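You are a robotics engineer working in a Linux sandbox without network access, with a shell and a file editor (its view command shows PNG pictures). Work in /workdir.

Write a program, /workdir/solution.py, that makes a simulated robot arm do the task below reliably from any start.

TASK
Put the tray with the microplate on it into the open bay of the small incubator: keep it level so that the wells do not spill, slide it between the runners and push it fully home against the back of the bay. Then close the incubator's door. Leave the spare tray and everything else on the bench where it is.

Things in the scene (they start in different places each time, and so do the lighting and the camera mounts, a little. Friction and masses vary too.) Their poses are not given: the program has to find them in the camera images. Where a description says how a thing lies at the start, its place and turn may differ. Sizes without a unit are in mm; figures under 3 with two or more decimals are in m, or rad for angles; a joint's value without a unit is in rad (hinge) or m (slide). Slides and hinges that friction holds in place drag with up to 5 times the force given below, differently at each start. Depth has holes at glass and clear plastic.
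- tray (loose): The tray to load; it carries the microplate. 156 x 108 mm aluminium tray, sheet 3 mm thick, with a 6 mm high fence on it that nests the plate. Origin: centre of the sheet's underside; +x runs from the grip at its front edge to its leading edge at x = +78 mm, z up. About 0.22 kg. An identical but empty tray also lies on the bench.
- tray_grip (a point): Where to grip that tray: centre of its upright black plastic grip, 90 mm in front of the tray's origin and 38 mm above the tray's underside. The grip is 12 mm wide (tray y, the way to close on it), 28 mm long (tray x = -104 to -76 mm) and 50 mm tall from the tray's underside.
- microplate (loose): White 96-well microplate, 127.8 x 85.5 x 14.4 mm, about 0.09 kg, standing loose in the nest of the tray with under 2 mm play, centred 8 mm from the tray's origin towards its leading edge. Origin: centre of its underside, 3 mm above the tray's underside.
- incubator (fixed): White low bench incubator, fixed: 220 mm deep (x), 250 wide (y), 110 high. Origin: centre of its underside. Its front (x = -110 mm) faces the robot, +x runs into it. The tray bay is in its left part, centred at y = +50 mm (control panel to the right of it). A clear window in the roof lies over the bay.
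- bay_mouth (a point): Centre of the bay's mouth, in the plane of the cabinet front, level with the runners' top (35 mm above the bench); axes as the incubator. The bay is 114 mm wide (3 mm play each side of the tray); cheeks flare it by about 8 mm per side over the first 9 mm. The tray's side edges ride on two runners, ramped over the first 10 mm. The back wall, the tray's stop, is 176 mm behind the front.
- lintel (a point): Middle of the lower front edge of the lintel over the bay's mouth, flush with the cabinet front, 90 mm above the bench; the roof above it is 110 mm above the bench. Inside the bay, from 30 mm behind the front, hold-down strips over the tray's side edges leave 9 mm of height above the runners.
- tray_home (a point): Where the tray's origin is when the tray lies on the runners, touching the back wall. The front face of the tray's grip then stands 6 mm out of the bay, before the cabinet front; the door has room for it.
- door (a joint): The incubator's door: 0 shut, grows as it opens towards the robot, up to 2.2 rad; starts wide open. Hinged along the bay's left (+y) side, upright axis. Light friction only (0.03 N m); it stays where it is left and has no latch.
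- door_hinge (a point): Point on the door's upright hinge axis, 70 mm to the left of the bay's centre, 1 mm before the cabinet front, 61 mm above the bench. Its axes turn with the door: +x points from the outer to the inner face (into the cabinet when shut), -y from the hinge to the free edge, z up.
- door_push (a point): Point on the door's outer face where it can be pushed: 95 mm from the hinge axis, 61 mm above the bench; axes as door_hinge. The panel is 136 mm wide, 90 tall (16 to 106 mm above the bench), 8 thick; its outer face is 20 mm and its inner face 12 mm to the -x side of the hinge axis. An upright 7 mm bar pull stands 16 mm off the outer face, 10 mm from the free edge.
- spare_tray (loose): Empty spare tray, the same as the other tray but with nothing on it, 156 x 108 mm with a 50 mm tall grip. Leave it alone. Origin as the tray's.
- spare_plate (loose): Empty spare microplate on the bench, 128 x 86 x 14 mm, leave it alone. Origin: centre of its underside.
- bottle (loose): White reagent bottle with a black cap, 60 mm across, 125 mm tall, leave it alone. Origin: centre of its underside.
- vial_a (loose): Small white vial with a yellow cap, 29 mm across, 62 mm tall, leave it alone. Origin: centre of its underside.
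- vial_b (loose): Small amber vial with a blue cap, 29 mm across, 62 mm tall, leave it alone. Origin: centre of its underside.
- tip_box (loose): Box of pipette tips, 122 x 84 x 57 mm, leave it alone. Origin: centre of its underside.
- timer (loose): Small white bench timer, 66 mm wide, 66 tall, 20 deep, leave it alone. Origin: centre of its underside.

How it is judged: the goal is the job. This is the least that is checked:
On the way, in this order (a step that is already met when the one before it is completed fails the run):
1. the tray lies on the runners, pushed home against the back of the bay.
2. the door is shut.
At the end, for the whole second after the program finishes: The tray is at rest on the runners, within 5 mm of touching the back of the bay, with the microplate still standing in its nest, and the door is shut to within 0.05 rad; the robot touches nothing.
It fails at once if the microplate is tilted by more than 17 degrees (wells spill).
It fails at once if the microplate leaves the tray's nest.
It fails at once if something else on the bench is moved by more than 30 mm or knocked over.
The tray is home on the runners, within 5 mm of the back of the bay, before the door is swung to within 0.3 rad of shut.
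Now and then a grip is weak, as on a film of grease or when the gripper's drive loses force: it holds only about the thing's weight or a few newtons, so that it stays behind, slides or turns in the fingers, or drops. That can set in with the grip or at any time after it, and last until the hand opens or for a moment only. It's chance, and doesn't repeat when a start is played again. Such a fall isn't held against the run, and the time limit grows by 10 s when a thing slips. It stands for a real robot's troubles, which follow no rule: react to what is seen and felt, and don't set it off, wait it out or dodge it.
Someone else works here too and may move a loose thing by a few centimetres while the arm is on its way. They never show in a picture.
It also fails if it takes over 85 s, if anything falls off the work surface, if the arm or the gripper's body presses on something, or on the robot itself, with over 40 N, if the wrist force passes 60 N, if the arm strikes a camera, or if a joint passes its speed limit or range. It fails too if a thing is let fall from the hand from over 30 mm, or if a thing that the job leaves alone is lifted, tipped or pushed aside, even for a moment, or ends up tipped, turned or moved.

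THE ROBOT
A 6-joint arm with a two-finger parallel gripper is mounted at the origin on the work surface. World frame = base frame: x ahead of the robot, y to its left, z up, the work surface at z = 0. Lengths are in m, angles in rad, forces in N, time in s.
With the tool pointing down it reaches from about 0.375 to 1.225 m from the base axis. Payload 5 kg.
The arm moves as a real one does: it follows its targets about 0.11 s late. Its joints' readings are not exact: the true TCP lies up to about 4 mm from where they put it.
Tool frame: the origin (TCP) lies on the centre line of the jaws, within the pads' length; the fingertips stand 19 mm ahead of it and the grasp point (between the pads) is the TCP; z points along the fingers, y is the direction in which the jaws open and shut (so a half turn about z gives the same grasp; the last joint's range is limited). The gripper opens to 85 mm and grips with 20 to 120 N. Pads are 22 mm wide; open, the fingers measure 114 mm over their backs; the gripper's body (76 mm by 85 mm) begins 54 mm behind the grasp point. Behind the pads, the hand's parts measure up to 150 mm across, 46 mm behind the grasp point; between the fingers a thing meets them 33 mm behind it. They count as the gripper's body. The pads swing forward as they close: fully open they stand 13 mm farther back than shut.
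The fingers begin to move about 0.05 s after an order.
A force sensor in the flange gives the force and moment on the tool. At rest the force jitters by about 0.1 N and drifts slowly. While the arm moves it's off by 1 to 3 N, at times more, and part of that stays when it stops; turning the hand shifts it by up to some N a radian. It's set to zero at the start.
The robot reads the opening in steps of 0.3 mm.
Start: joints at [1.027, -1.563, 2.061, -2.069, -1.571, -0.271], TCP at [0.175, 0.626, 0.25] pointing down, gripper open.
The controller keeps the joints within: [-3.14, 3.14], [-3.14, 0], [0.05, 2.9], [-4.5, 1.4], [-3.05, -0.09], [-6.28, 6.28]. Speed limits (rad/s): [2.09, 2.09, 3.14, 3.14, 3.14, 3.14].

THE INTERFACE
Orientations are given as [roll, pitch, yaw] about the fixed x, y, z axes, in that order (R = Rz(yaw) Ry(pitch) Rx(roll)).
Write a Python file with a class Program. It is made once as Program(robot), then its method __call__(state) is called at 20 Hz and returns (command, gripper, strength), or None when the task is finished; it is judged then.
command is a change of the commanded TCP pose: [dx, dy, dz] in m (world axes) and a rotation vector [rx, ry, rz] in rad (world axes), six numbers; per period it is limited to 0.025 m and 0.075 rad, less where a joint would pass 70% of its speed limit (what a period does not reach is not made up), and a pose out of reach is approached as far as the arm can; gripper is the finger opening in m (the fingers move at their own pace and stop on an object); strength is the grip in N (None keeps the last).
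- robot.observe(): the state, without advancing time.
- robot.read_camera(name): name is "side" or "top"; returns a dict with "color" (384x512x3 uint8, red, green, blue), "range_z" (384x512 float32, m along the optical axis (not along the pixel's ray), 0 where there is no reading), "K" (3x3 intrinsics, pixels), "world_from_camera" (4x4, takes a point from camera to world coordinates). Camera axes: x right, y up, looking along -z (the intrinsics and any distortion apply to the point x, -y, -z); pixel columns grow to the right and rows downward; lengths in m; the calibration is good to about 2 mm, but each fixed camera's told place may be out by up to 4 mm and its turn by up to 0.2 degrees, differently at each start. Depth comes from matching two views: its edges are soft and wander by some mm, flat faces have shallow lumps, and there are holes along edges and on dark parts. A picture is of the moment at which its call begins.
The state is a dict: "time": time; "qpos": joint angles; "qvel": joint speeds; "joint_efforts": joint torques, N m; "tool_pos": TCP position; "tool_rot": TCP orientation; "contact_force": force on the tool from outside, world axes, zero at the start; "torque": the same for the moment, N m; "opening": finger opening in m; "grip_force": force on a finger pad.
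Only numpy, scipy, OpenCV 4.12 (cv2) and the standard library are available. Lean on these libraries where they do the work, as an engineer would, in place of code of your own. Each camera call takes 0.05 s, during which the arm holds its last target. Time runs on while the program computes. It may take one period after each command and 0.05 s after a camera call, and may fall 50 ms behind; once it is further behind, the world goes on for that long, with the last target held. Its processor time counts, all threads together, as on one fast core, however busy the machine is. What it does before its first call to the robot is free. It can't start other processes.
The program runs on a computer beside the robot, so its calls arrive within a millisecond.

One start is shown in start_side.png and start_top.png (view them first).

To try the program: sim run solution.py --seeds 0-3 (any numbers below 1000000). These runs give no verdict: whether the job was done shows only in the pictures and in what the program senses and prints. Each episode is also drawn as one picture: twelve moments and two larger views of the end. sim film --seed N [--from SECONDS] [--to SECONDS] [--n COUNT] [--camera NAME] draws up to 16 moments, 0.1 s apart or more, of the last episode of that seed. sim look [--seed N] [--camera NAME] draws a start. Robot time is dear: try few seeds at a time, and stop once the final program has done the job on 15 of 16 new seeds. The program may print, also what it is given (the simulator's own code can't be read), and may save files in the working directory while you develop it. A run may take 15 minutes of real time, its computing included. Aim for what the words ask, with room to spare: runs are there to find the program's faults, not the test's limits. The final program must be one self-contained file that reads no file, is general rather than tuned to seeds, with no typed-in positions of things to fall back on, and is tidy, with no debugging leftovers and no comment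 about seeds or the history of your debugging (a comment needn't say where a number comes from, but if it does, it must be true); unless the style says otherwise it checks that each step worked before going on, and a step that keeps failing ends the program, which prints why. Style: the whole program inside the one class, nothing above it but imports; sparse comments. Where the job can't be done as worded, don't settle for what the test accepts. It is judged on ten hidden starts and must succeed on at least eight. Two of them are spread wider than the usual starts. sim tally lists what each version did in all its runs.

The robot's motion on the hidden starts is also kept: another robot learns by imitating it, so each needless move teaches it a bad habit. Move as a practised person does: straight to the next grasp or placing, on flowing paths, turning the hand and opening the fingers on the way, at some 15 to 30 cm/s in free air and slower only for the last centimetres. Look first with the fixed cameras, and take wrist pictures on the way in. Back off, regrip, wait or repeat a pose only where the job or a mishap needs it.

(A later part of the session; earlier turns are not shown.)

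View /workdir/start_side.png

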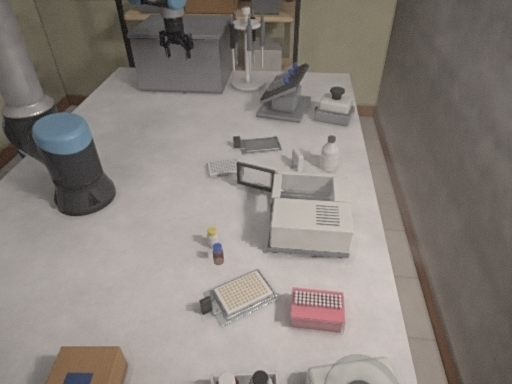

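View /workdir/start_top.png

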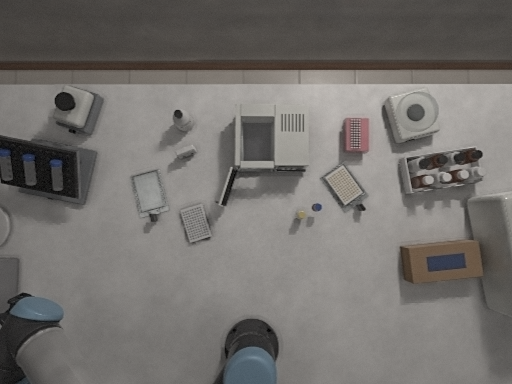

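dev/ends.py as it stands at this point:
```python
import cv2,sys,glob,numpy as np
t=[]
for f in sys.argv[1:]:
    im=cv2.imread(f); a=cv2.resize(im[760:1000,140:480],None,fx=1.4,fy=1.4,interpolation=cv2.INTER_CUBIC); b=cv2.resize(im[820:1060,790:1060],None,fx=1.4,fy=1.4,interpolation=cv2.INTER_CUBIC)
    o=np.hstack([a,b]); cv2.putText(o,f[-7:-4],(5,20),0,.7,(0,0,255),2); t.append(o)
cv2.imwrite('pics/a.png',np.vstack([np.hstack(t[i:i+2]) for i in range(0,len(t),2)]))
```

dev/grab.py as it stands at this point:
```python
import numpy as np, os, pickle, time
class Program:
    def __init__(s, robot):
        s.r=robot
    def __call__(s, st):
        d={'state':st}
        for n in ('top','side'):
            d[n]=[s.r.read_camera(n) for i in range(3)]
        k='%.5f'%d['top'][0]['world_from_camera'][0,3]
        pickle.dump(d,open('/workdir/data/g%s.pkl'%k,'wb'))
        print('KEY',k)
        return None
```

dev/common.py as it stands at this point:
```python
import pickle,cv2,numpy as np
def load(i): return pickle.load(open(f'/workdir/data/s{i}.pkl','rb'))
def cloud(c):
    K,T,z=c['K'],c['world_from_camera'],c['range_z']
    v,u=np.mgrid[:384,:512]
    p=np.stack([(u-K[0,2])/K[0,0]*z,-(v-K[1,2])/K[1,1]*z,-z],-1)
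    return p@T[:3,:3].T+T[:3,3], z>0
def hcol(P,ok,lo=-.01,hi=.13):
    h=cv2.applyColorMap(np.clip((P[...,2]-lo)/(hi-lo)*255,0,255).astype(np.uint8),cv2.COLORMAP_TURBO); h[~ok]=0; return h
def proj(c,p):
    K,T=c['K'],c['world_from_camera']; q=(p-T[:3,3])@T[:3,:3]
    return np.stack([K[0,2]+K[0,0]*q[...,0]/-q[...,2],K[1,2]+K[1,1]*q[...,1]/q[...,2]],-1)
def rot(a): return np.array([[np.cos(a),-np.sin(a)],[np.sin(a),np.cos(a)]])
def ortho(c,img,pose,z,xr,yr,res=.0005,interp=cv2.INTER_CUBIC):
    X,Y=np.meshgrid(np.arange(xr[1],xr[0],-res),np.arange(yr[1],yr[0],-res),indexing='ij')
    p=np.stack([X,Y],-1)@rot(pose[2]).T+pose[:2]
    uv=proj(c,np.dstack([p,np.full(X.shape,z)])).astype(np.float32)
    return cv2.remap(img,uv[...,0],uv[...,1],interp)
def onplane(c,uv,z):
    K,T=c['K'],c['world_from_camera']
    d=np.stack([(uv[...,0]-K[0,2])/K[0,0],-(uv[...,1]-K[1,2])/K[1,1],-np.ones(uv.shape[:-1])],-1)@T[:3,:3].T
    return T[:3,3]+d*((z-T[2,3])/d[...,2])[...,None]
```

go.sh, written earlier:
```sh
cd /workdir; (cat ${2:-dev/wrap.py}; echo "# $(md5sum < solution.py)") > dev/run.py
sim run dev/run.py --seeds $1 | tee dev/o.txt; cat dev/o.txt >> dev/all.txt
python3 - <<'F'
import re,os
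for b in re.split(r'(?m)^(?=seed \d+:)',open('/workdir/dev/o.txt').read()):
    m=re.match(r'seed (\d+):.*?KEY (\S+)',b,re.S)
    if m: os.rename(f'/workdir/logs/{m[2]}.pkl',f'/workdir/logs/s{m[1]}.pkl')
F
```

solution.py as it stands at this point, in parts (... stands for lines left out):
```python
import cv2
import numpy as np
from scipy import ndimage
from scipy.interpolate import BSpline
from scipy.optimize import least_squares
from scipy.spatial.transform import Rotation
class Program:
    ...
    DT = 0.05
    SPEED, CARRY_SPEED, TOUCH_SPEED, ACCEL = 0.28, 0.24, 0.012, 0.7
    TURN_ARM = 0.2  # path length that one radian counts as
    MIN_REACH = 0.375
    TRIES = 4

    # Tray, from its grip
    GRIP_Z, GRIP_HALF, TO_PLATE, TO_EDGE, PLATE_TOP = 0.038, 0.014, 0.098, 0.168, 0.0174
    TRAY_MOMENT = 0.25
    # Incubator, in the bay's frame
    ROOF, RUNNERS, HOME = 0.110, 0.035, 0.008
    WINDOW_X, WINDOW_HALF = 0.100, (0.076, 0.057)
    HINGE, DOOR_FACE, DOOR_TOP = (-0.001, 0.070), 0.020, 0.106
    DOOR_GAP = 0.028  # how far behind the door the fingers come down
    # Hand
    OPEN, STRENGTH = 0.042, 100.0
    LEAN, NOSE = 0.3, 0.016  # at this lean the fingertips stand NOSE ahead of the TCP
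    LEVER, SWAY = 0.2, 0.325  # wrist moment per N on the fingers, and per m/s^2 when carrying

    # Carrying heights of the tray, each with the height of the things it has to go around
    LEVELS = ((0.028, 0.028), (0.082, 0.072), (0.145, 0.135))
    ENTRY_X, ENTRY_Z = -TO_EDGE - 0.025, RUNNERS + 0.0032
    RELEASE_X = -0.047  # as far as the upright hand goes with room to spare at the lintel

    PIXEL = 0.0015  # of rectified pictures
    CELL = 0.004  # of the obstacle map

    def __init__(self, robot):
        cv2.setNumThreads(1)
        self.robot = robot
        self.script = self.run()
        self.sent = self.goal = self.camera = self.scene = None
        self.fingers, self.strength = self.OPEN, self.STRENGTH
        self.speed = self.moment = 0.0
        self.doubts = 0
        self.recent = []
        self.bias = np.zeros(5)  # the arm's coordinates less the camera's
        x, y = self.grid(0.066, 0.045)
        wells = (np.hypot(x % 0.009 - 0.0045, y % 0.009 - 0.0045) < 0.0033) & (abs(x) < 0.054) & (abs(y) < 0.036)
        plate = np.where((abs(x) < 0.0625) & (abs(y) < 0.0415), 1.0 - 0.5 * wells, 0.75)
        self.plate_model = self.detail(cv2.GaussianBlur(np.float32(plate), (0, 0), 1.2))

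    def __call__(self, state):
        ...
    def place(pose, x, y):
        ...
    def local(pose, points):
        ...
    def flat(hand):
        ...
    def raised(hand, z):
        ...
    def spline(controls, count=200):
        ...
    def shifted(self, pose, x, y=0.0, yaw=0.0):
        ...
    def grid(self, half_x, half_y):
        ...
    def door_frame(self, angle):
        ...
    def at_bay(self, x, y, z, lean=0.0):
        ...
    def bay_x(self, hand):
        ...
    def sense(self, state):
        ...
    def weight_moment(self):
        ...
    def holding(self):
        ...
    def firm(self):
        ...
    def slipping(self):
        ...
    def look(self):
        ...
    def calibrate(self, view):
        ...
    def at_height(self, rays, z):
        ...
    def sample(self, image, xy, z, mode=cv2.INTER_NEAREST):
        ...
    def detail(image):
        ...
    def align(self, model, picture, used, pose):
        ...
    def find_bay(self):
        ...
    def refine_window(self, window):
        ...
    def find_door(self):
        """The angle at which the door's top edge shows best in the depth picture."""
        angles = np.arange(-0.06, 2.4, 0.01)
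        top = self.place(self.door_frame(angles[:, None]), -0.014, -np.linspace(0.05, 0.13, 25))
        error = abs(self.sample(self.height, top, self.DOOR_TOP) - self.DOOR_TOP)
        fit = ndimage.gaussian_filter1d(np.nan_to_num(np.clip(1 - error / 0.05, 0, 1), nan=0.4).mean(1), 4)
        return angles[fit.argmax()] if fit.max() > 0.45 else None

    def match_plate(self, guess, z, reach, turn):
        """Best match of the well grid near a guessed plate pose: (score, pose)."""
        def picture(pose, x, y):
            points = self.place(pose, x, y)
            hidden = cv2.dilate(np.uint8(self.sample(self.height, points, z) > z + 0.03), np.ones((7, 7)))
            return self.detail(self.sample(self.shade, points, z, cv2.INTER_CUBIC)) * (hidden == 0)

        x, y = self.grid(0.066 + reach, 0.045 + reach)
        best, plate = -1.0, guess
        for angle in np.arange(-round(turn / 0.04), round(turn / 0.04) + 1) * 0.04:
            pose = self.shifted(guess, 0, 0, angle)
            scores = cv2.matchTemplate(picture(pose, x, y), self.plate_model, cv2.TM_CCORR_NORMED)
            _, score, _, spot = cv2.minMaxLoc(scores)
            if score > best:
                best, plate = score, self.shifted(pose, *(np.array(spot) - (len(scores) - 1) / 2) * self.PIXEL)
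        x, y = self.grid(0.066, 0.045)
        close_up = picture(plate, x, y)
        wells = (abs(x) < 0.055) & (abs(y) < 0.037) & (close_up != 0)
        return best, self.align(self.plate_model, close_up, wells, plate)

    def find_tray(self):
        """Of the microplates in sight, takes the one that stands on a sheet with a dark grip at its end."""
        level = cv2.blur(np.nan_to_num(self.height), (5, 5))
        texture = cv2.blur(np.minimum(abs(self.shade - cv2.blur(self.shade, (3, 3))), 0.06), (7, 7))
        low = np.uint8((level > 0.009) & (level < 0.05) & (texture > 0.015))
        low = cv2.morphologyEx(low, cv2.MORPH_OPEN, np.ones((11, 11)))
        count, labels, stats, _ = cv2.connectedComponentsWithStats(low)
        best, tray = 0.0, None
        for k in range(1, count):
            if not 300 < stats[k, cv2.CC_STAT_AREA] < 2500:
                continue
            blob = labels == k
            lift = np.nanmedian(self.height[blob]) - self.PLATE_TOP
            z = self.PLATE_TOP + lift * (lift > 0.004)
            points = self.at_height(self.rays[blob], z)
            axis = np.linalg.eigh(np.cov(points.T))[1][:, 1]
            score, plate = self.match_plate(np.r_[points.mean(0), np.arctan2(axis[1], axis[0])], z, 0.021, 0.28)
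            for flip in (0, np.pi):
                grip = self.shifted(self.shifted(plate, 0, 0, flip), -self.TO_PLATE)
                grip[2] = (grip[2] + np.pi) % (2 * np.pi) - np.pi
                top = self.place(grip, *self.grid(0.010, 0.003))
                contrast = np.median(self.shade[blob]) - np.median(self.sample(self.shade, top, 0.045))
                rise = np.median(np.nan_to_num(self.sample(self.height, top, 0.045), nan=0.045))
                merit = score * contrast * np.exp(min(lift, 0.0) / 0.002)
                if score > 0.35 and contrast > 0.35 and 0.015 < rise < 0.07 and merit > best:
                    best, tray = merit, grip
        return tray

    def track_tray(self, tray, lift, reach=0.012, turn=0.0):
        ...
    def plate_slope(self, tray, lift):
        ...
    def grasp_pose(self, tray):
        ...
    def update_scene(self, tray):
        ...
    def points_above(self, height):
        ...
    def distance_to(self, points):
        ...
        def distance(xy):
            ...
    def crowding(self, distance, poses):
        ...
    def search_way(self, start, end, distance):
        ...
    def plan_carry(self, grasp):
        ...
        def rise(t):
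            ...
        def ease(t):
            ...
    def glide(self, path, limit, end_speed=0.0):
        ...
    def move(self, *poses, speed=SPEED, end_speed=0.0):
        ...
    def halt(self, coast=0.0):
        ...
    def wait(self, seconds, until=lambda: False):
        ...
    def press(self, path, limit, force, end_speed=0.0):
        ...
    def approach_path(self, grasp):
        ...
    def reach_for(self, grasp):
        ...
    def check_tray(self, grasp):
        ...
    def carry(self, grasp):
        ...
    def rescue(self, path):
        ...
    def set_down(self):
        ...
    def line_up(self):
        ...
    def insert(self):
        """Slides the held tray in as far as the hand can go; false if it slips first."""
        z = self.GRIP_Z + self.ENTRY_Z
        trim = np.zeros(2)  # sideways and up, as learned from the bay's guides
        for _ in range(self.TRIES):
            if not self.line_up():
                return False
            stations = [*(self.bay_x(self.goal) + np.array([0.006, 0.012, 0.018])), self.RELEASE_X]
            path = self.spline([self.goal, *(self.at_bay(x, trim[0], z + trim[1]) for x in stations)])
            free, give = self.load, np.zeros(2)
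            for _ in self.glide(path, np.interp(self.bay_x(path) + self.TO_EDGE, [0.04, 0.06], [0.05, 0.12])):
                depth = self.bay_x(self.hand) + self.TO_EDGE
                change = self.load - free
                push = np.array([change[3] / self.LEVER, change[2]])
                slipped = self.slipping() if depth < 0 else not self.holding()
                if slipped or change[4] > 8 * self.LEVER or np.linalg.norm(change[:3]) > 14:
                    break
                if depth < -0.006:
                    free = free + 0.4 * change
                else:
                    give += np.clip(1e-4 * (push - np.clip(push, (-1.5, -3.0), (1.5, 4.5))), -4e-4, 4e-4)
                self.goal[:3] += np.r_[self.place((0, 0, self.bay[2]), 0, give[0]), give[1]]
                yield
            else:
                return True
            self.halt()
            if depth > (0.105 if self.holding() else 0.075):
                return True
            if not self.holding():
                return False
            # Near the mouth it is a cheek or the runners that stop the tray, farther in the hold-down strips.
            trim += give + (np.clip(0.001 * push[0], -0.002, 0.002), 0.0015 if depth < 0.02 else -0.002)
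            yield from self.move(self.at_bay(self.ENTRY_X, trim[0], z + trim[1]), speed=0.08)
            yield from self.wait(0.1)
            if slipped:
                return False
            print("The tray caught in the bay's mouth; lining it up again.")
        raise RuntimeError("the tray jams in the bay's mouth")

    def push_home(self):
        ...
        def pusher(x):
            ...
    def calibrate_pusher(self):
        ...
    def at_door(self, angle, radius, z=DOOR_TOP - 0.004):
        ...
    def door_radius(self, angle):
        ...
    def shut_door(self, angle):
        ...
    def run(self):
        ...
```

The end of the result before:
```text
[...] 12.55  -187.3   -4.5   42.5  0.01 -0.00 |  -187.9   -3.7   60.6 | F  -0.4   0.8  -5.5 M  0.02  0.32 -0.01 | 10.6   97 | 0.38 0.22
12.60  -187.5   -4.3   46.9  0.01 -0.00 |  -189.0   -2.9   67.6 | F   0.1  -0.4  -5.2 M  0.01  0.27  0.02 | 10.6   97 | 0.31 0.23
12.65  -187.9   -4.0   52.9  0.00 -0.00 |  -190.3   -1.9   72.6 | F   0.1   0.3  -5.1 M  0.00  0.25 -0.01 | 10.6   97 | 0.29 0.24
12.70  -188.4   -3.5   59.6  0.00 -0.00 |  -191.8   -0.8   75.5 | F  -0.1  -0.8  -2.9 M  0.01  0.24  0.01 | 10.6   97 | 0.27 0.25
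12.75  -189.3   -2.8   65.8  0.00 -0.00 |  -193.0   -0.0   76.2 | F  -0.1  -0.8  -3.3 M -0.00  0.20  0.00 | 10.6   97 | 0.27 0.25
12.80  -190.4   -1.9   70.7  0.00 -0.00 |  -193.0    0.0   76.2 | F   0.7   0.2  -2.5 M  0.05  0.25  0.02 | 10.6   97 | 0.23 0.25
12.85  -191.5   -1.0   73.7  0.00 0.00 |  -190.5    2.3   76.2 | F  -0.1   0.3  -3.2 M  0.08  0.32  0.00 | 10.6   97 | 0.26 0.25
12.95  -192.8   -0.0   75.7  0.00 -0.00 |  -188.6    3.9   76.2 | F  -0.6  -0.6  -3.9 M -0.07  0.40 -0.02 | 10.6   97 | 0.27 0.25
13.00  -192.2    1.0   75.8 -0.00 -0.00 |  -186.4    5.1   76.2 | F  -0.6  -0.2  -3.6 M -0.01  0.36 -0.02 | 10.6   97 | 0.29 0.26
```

```bash
cd /workdir; python3 - <<'E'
s=open('solution.py').read()
def rep(a,b):
    global s
    assert s.count(a)==1,(s.count(a),a)
    s=s.replace(a,b)
rep("(0.082, 0.072)","(0.097, 0.072)")
rep('''            # Near the mouth it is a cheek''','''            if not self.firm():
                # The nose will drop as it leaves the runners, so the grip end goes down first.
                yield from self.move(self.raised(self.goal, z - 0.018), self.at_bay(self.ENTRY_X, 0, z - 0.018), speed=0.08)
                return False
            # Near the mouth it is a cheek''')
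rep('''                yield from self.move(self.raised(self.goal, z - 0.018), self.at_bay(self.ENTRY_X, 0, z - 0.018), speed=0.08)
''','''                down = self.raised(self.goal, z - 0.018)
                yield from self.move(down, down, self.at_bay(self.ENTRY_X, 0, down[2]), speed=0.08)
''')
open('solution.py','w').write(s)
E
echo "{'0.44763':dict(phase='insert',at=.68,dur=9,open=.0119)}" > dev/faults.txt; bash dev/go.sh 200 dev/wrapf.py | grep -v "track\|slope 10"; sim tally | tail -2
```

```text
seed 200: ran (22.6 s)
  peaks (forces smoothed over 0.04 s; joint_speed as a share of its limit): {'wrist_N': 24.76, 'joint_speed': 0.39}
  printed:
    0.00   door 1.95
    0.00 phase reach_for [ 0.5231 -0.2834  0.038   0.2341  0.    ]
    4.90 phase carry [ 0.5231 -0.2834  0.038   0.2341  0.    ]
    5.20   way None
    5.35   way 0.4924
    8.05 phase insert
    8.05   slope 38.1 [38.5 -1.3]
    8.75 INJECT [ 0.4652  0.0528  0.076  -0.1248 -0.0007]
    9.65 FAILED insert [ 0.4395  0.0561  0.0581 -0.1248 -0.0004] 0.012 4.4922
    The tray is not held properly; taking it again.
    9.65 phase set_down
    10.85   slope 20.0 [ 0.7 -1.5]
    10.85 phase reach_for [ 0.4369  0.0532  0.038  -0.1267  0.    ]
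    11.10 phase carry [ 0.4369  0.0532  0.038  -0.1267  0.    ]
    11.40   way 0.0013
    11.90 phase insert
    11.90   slope 32.3 [31.5 -0.9]
    14.20 phase push_home
    16.05   press False x -44.7859
    16.85   press True x -22.1894
    17.00 phase shut_door 1.95
    20.60   press True x -36.889
    21.25   door -0.01
    The tray is home and the door is shut.
    KEY 0.44763
seed 200 drawn, picture: /workdir/pics/film_47_200.png
1 run
version 13, dev/run.py: 1 runs, on seeds 200; peak wrist force 25 N, highest fall 6 mm, largest shift of a thing to be left alone 0 mm
The program as it stands hasn't run.
```

```bash
cd /workdir; sim run solution.py --seeds 300-307 | grep -v drawn; sim tally | tail -1; python3 dev/ends.py pics/film_*_30[0-7].png
```

View /workdir/pics/a.png

```text
seed 300: ran (16.0 s)
  peaks (forces smoothed over 0.04 s; joint_speed as a share of its limit): {'wrist_N': 23.53, 'joint_speed': 0.38}
  printed:
    The tray is home and the door is shut.
seed 301: ran (17.25 s)
  peaks (forces smoothed over 0.04 s; joint_speed as a share of its limit): {'wrist_N': 23.84, 'joint_speed': 0.42}
  printed:
    The tray is home and the door is shut.
seed 302: ran (18.5 s)
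  peaks (forces smoothed over 0.04 s; joint_speed as a share of its limit): {'wrist_N': 19.14, 'joint_speed': 0.37}
  printed:
    The tray is home and the door is shut.
seed 303: ran (16.3 s)
  peaks (forces smoothed over 0.04 s; joint_speed as a share of its limit): {'wrist_N': 18.36, 'joint_speed': 0.38}
  printed:
    The tray is home and the door is shut.
seed 304: ran (18.4 s)
  peaks (forces smoothed over 0.04 s; joint_speed as a share of its limit): {'wrist_N': 22.93, 'joint_speed': 0.36}
  printed:
    The tray is home and the door is shut.
seed 305: ran (16.4 s)
  peaks (forces smoothed over 0.04 s; joint_speed as a share of its limit): {'wrist_N': 23.17, 'joint_speed': 0.37}
  printed:
    The tray is home and the door is shut.
seed 306: ran (18.8 s)
  peaks (forces smoothed over 0.04 s; joint_speed as a share of its limit): {'wrist_N': 29.19, 'joint_speed': 0.43}
  printed:
    The tray is home and the door is shut.
seed 307: ran (17.2 s)
  peaks (forces smoothed over 0.04 s; joint_speed as a share of its limit): {'wrist_N': 30.33, 'joint_speed': 0.41}
  printed:
    The tray is home and the door is shut.
8 run
version 14, solution.py as it stands: 8 runs, on seeds 300-307; peak wrist force 30 N, highest fall 2 mm, largest shift of a thing to be left alone 0 mm
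```

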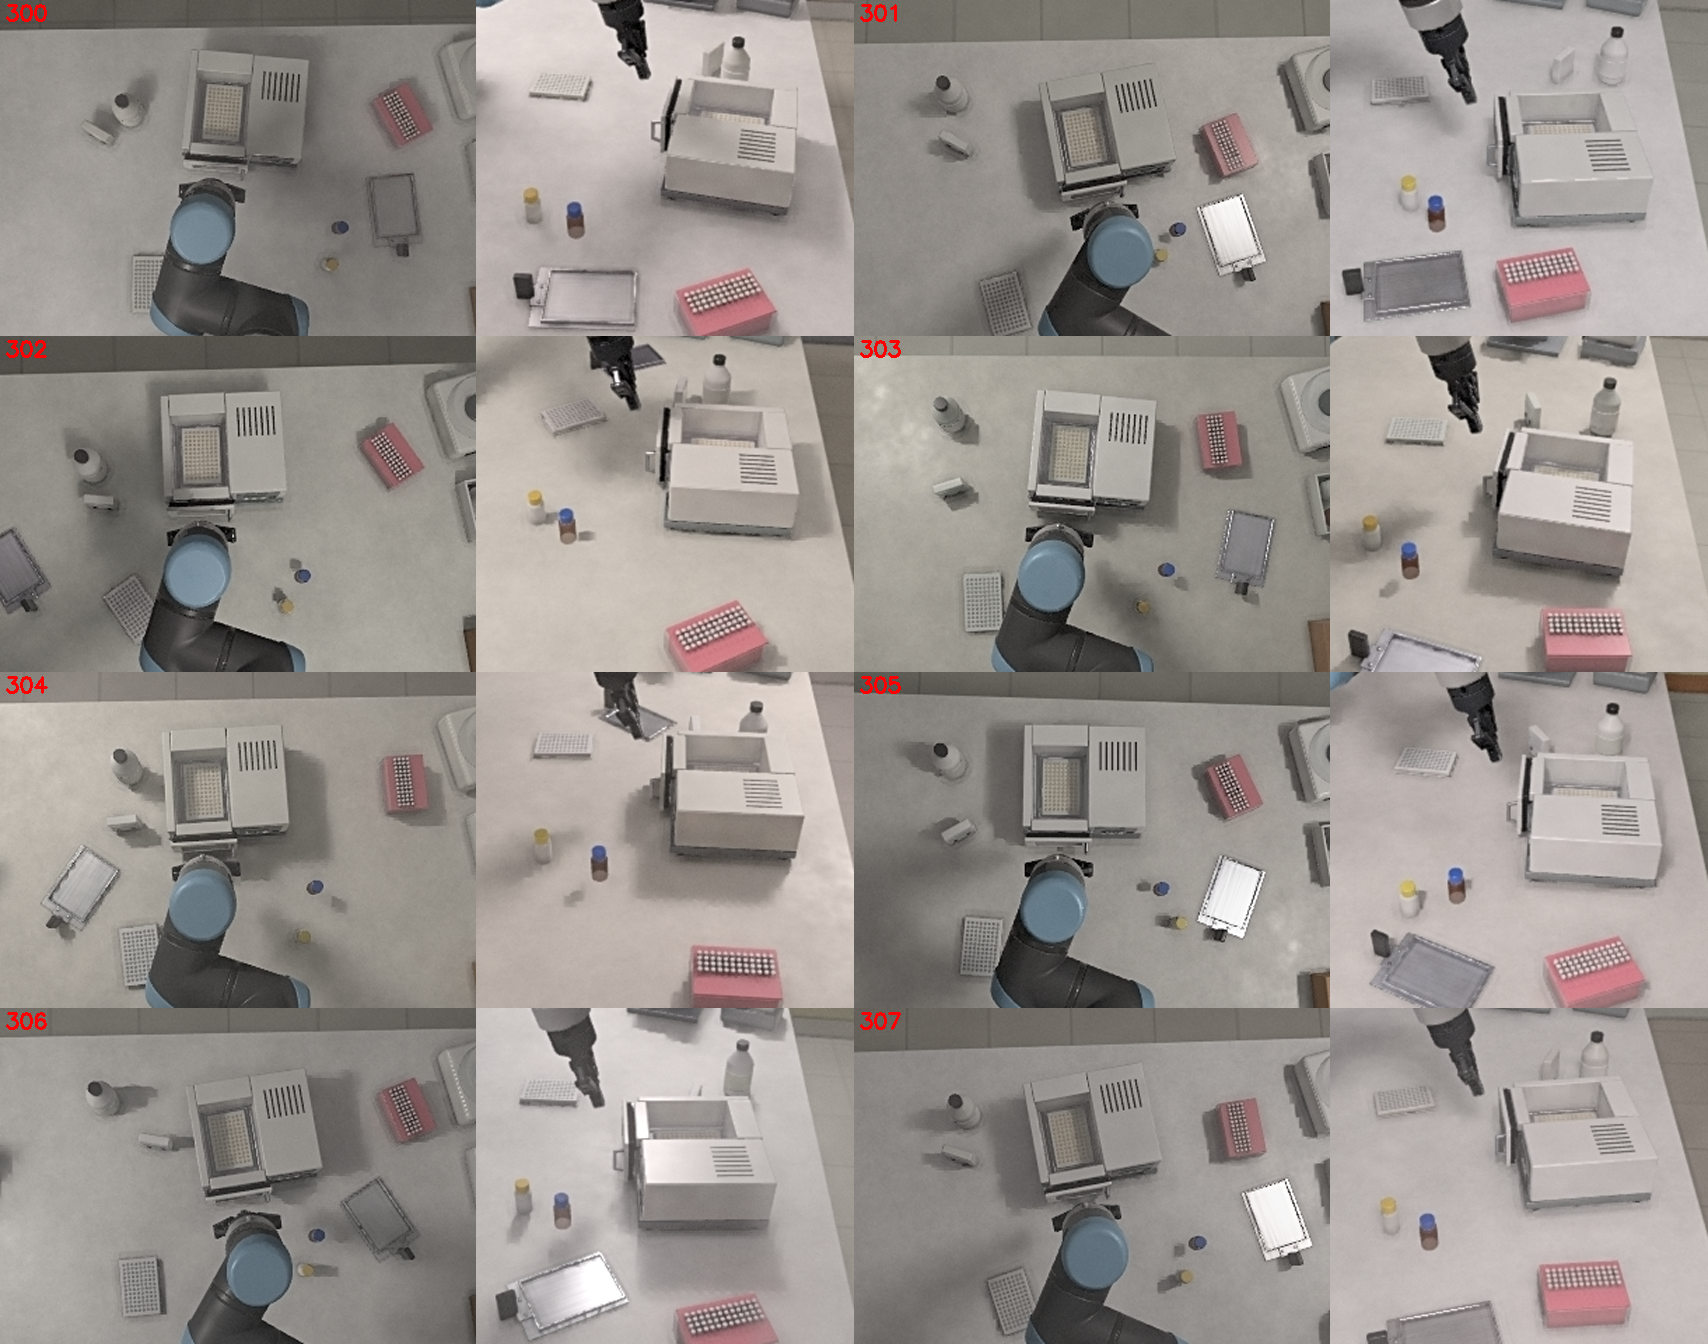

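```bash
cd /workdir; sim run solution.py --seeds 308-315 | grep -v drawn; sim tally | tail -1; python3 dev/ends.py pics/film_*_30[89].png pics/film_*_31[0-5].png
```

View /workdir/pics/a.png

```text
seed 308: ran (20.45 s, 0.05 s of it while the program computed)
  peaks (forces smoothed over 0.04 s; joint_speed as a share of its limit): {'wrist_N': 23.76, 'joint_speed': 0.37}
  printed:
    The tray is not held properly; taking it again.
    The tray is home and the door is shut.
seed 309: ran (18.52 s, 0.07 s of it while the program computed)
  peaks (forces smoothed over 0.04 s; joint_speed as a share of its limit): {'wrist_N': 24.61, 'joint_speed': 0.33}
  printed:
    The tray is home and the door is shut.
seed 310: ran (18.25 s)
  peaks (forces smoothed over 0.04 s; joint_speed as a share of its limit): {'wrist_N': 18.06, 'joint_speed': 0.36}
  printed:
    The tray is home and the door is shut.
seed 311: ran (19.95 s)
  peaks (forces smoothed over 0.04 s; joint_speed as a share of its limit): {'wrist_N': 21.66, 'joint_speed': 0.42}
  printed:
    Adjusting the grasp to where the tray lies now.
    Adjusting the grasp to where the tray lies now.
    The tray is home and the door is shut.
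seed 312: ran (16.85 s)
  peaks (forces smoothed over 0.04 s; joint_speed as a share of its limit): {'wrist_N': 24.87, 'joint_speed': 0.39}
  printed:
    The tray is home and the door is shut.
seed 313: ran (16.75 s)
  peaks (forces smoothed over 0.04 s; joint_speed as a share of its limit): {'wrist_N': 26.02, 'joint_speed': 0.39}
  printed:
    The tray is home and the door is shut.
seed 314: ran (17.95 s)
  peaks (forces smoothed over 0.04 s; joint_speed as a share of its limit): {'wrist_N': 27.79, 'joint_speed': 0.37}
  printed:
    The tray is home and the door is shut.
seed 315: ran (1.7 s)
  peaks (forces smoothed over 0.04 s; joint_speed as a share of its limit): {'wrist_N': 0.09, 'joint_speed': 0.0}
  printed:
    Stopped: the incubator, its door or the loaded tray is not in sight
8 run
version 14, solution.py as it stands: 16 runs, on seeds 300-315; peak wrist force 30 N, highest fall 2 mm, largest shift of a thing to be left alone 0 mm
```

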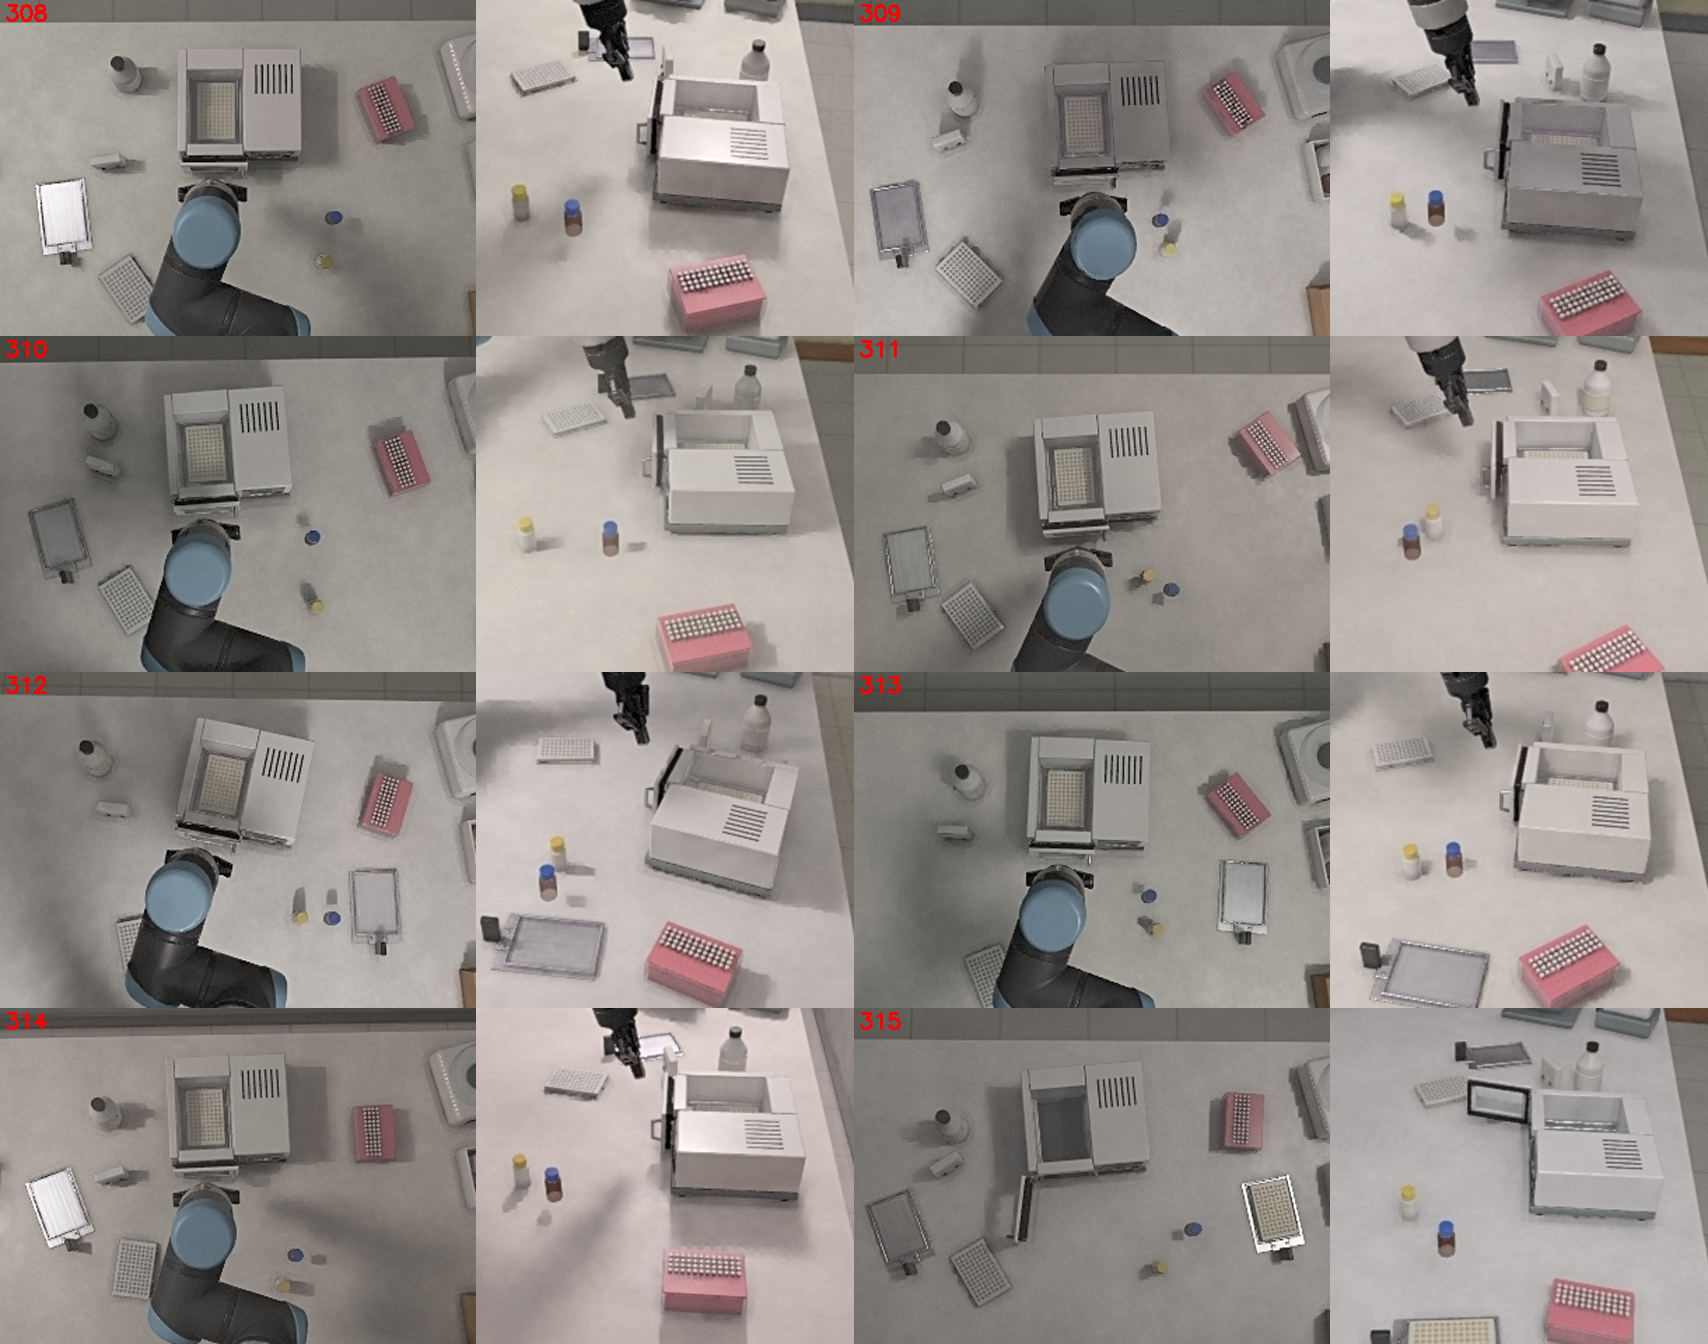

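```bash
cd /workdir; sim run dev/grab.py --seeds 315 | grep KEY; mv data/g*.pkl data/s315.pkl; sim film --seed 311 --from 0 --to 6 --n 12 --camera top; cat > dev/t9.py <<'E'
import sys; sys.path.insert(0,'/workdir')
from common import *
from solution import Program
np.set_printoptions(precision=3,suppress=True)
class R:
    def read_camera(s,n): return s.v
r=R(); r.v=load(315)['top'][0]; p=Program(r); p.look(); p.bay=p.find_bay(); print(p.bay, p.find_door())
mp=p.match_plate
def f(*a): o=mp(*a); print(a,o); f.o.append(o); return o
f.o=[]; p.match_plate=f; print(p.find_tray())
cv2.imwrite('pics/a.png',np.hstack([ortho(r.v,r.v['color'][...,::-1],o[1],.0174,(-.14,.14),(-.1,.1)) for o in f.o]))
E
python3 dev/t9.py
```

View /workdir/pics/a.png

```text
    KEY 0.45652
picture: /workdir/pics/part_3_311.png
[0.626 0.024 0.094] 1.7600000000000002
(array([ 0.555, -0.426, -2.917]), np.float32(0.0174), 0.021, 0.28) (0.4511130750179291, array([ 0.561, -0.436, -2.943]))
(array([ 0.423,  0.205, -2.679]), np.float32(0.0174), 0.021, 0.28) (0.7712845206260681, array([ 0.422,  0.209, -2.599]))
None
```

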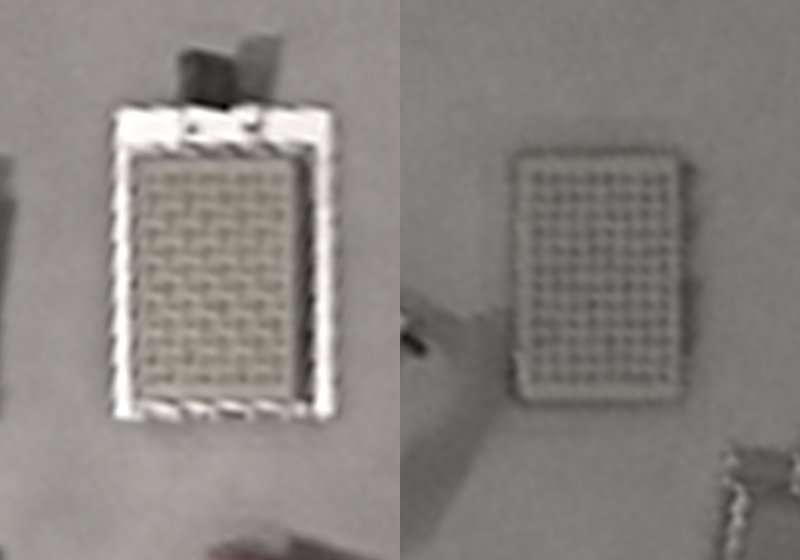

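View /workdir/pics/part_3_311.png

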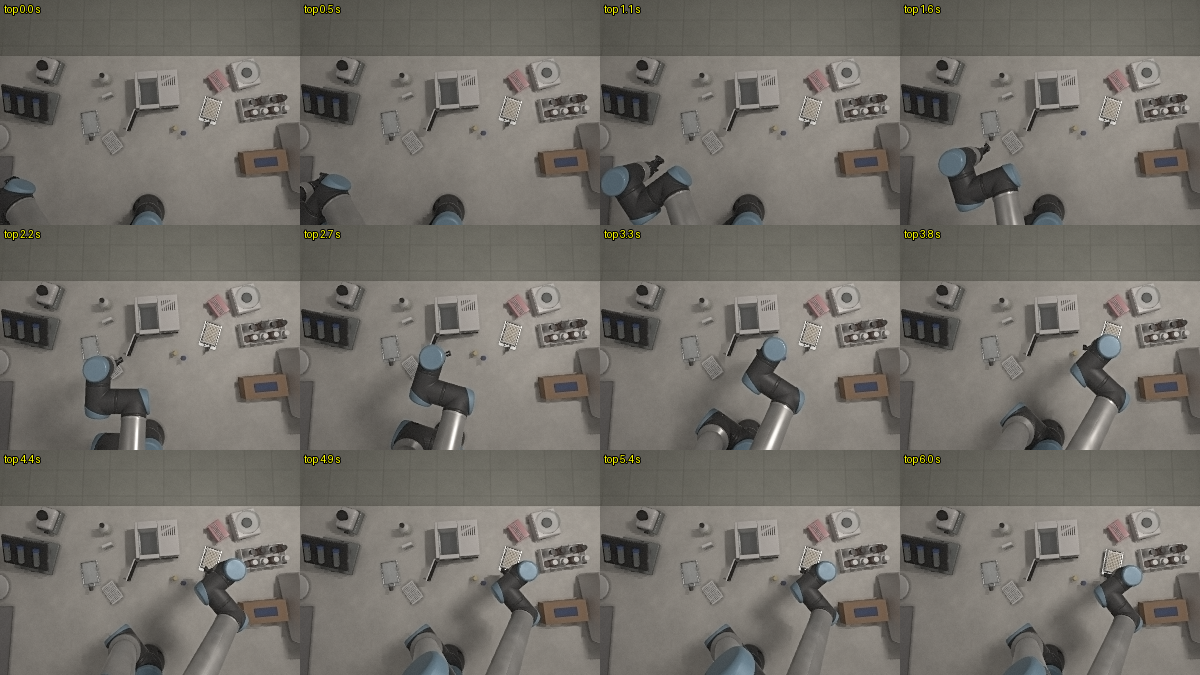

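```bash
cd /workdir; cp solution.py dev/sol_v14.py; sim run dev/grab.py --seeds 311 | grep KEY; mv data/g*.pkl data/s311.pkl; python3 - <<'E'
s=open('solution.py').read()
def rep(a,b):
    global s
    assert s.count(a)==1,(s.count(a),a)
    s=s.replace(a,b)
rep('''        wells = (np.hypot(x % 0.009 - 0.0045, y % 0.009 - 0.0045) < 0.0033) & (abs(x) < 0.054) & (abs(y) < 0.036)
''','''        self.well_area = (abs(x) < 6 * self.PITCH) & (abs(y) < 4 * self.PITCH)
        wells = self.well_area & (np.hypot(x % self.PITCH - self.PITCH / 2, y % self.PITCH - self.PITCH / 2) < 0.0033)
''')
rep("    TRAY_MOMENT = 0.25\n","    TRAY_MOMENT = 0.25\n    PITCH = 0.009  # of the wells\n")
a=s.index("    def match_plate"); b=s.index("    def find_tray")
s=s[:a]+'''    def match_plate(self, guess, z, reach, turn):
        """Best match of the well grid near a guessed plate pose: (score, pose)."""
        def picture(pose, x, y):
            points = self.place(pose, x, y)
            seen = cv2.dilate(np.uint8(self.sample(self.height, points, z) > z + 0.03), np.ones((7, 7))) == 0
            return self.detail(self.sample(self.shade, points, z, cv2.INTER_CUBIC)) * seen, seen

        x, y = self.grid(0.066 + reach, 0.045 + reach)
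        best, plate = -1.0, guess
        for angle in np.arange(-round(turn / 0.04), round(turn / 0.04) + 1) * 0.04:
            pose = self.shifted(guess, 0, 0, angle)
            scores = cv2.matchTemplate(picture(pose, x, y)[0], self.plate_model, cv2.TM_CCORR_NORMED)
            _, score, _, spot = cv2.minMaxLoc(scores)
            if score > best:
                best, plate = score, self.shifted(pose, *(np.array(spot) - (len(scores) - 1) / 2) * self.PIXEL)
        x, y = self.grid(0.066, 0.045)
        for _ in range(2):
            close_up, seen = picture(plate, x, y)
            plate = self.centre_on_wells(self.align(self.plate_model, close_up, self.well_area & seen, plate), z)
        wells, model = picture(plate, x, y)[0][self.well_area], self.plate_model[self.well_area]
        return wells @ model / (np.linalg.norm(wells) * np.linalg.norm(model) + 1e-9), plate

    def centre_on_wells(self, plate, z):
        """Glare on the tray can put a match whole wells off, so this finds where the rows and columns end."""
        x, y = np.meshgrid(np.arange(-16, 17) * self.PITCH / 2, np.arange(-12, 13) * self.PITCH / 2)
        points = self.place(plate, x, y)
        shade = self.sample(self.shade, points, z, cv2.INTER_CUBIC)
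        shade[self.sample(self.height, points, z) > z + 0.03] = np.nan
        shift = []
        for lines in (shade, shade.T):
            # Each line of wells is told by the ripple along it.
            ripple = np.clip((lines[4:-5:2] + lines[6:-3:2]) / 2 - lines[5:-4:2], -0.25, 0.25)
            seen = np.isfinite(ripple)
            ripple = np.nan_to_num(ripple)
            votes = ((ripple - 0.5 * ripple[:, 5:-5].sum() / max(seen[:, 5:-5].sum(), 1)) * seen).sum(0)[1::2]
            fit = np.convolve(votes, np.ones(len(votes) - 4), "valid") - 0.01 * abs(np.arange(-2, 3))
            self.fits.append(fit)
            shift.append((fit.argmax() - 2) * self.PITCH)
        return self.shifted(plate, *shift)

'''+s[b:]
s=s.replace("        self.recent = []\n","        self.recent = []\n        self.fits = []\n")
open('dev/sol_try.py','w').write(s)
E
cat > dev/t8.py <<'E'
import glob,sys
from common import *
from sol_try import Program
import sol_v14
np.set_printoptions(precision=2,suppress=True,linewidth=200)
class R:
    def read_camera(s,n): return s.v
def glare(p,v,q,z,level):
    S=4; vv,uu=np.mgrid[:384*S,:512*S]; out=v['color'].astype(np.float32)
    def poly(x0,x1,y,zz):
        xy=p.place(q,np.array([x0,x1,x1,x0]),np.array([-y,-y,y,y])); pp=(np.c_[xy,np.full(4,zz)]-p.eye)@p.camera
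        return np.int32(np.round((np.c_[p.K[0,2]-p.K[0,0]*pp[:,0]/pp[:,2],p.K[1,2]+p.K[1,1]*pp[:,1]/pp[:,2]]+.5)*S-.5))
    m=np.zeros((384*S,512*S),np.float32); cv2.fillPoly(m,[poly(-.086,.07,.054,z-.0144)],1); cv2.fillPoly(m,[poly(-.064,.064,.043,z-.0144)],0); cv2.fillPoly(m,[poly(-.063,.063,.042,z)],0)
    m=cv2.GaussianBlur(cv2.resize(m,(512,384),interpolation=cv2.INTER_AREA),(0,0),.5)*~(p.height>z+.03)
    return dict(v,color=np.uint8(out+(level-out)*m[...,None]))
def margins(p): return [round(float(np.sort(f)[-1]-np.sort(f)[-2]),2) for f in p.fits[-2:]]
rows=[]; bad=0; oldbad=0
items=[(f,pickle.load(open(f,'rb'))) for f in sorted(glob.glob('logs/s*.pkl'))]
items+=[(f,dict(pics=[(0,'top',pickle.load(open(f,'rb'))['top'][0])]*2,log=[dict(time=0,hand=np.zeros(5))])) for f in sorted(glob.glob('data/s*.pkl'))]
rng=np.random.default_rng(0)
for f,d in items:
    r=R(); r.v=d['pics'][0][2]; p=Program(r); p.look(); p.bay=p.find_bay(); g=p.find_tray(); o=sol_v14.Program(r); o.look()
    if f.startswith('data'): print(f,g*[1000,1000,57.3],o.find_tray() is not None and (o.find_tray()-g)*[1000,1000,57.3])
    for k,(t,n,v) in enumerate(d['pics'][:-1]):
        st=[l for l in d['log'] if l['time']==t][0]; h=st['hand']
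        if k<4: pose=p.shifted(g,.098); z=.0174; kind='pick'
        elif h[4]>.25 and h[2]<.08: pose=p.shifted(p.bay,p.local(p.bay,h)[0]+.128); z=.0524; kind='bay'
        elif st['opening']<.011 and .065<h[2]<.085 and h[4]<.05 and p.local(p.bay,h)[0]>-.21: pose=p.shifted(h[[0,1,3]],.098); z=h[2]-.038+.0174; kind='held'
        else: continue
        r.v=v; p.look(); o.look(); sc,q=p.match_plate(pose,z,.024,.04); m=margins(p); so,qo=o.match_plate(pose,z,.024,.04)
        r.v=glare(p,v,q,z,255); p.look(); o.look(); sg,qg=p.match_plate(pose,z,.06,.08); mg=margins(p); sgo,qgo=o.match_plate(pose,z,.06,.08)
        e=np.hypot(*(qg-q)[:2])*1e3; bad+=e>2; oldbad+=np.hypot(*(qgo-q)[:2])>.002
        rows.append((sc,*m,sg,*mg))
        if e>2 or np.hypot(*(qo-q)[:2])>.002 or min(m)<.15 or sc<.5: print('  ',f,kind,round(t,1),'score %.2f old %.2f'%(sc,so),'vs old',np.array(p.local(qo,q))*1e3,m,'| glare %.2f'%sg,np.array(p.local(q,qg))*1e3,mg)
print(len(rows),'glare bad',bad,'old',oldbad,np.min(rows,0),np.median(rows,0))
print('empty',[round(float(p.match_plate(np.array([x,y,0.]),.0174,.06,.32)[0]),2) for x,y in ((.3,-.2),(.3,0),(.55,.4),(.75,-.35),(.7,-.08),(.5,-.15))])
E
OMP_NUM_THREADS=1 python3 dev/t8.py
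```

```text
    KEY 0.45420
   logs/s100.pkl bay 12.2 score 0.58 old 0.48 vs old [-9.23 -0.41] [0.18, 0.78] | glare 0.59 [-0.    0.18] [0.16, 0.86]
   logs/s200.pkl pick 3.5 score 0.46 old 0.49 vs old [0.01 0.04] [0.31, 1.31] | glare 0.46 [-0.03 -0.14] [0.34, 1.32]
   logs/s9.pkl pick 3.8 score 0.44 old 0.40 vs old [-0.04 -0.07] [0.32, 1.11] | glare 0.45 [-0.06 -0.17] [0.38, 1.0]
   logs/s9.pkl held 11.3 score 0.37 old 0.37 vs old [ 0.07 -0.26] [0.15, 0.24] | glare 0.38 [-0.  -0.1] [0.15, 0.23]
data/s0.pkl [524.89 323.1    4.35] [-0.01  0.01 -0.03]
data/s1.pkl [487.85 267.63  -2.15] [-0.02 -0.11  0.01]
data/s10.pkl [411.33 392.98  11.25] [-0.07  0.09 -0.02]
data/s11.pkl [ 467.79 -344.4   -31.69] [ 0.07  0.17 -0.09]
data/s2.pkl [438.92 366.   -37.23] [-0.02 -0.04  0.02]
data/s3.pkl [434.28 286.95 -13.55] [ 0.09  0.07 -0.07]
data/s311.pkl [ 513.46 -347.8   -17.27] [ 0.02 -0.03 -0.  ]
data/s315.pkl [ 463.19 -447.08   11.46] False
   data/s315.pkl pick 0 score 0.75 old 0.49 vs old [-0.01  8.41] [0.24, 1.81] | glare 0.76 [-0.04 -0.18] [0.61, 1.75]
data/s4.pkl [502.41 280.06 -10.01] [-0.03  0.03 -0.06]
data/s5.pkl [ 412.83 -335.31  -27.36] [ 0.    0.06 -0.  ]
data/s6.pkl [ 387.06 -285.86   -6.97] [ 0.02  0.14 -0.06]
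data/s7.pkl [341.19 347.7   19.85] [ 0.02 -0.02 -0.02]
data/s8.pkl [ 433.02 -417.86  -11.25] [-0.03  0.03 -0.03]
data/s9.pkl [ 398.56 -441.73   12.09] [ 0.04 -0.15  0.08]
106 glare bad 0 old 103 [0.37 0.15 0.24 0.38 0.14 0.23] [0.76 0.53 1.3  0.77 0.55 1.31]
empty [0.16, 0.12, 0.22, -0.0, 0.16, 0.02]
```

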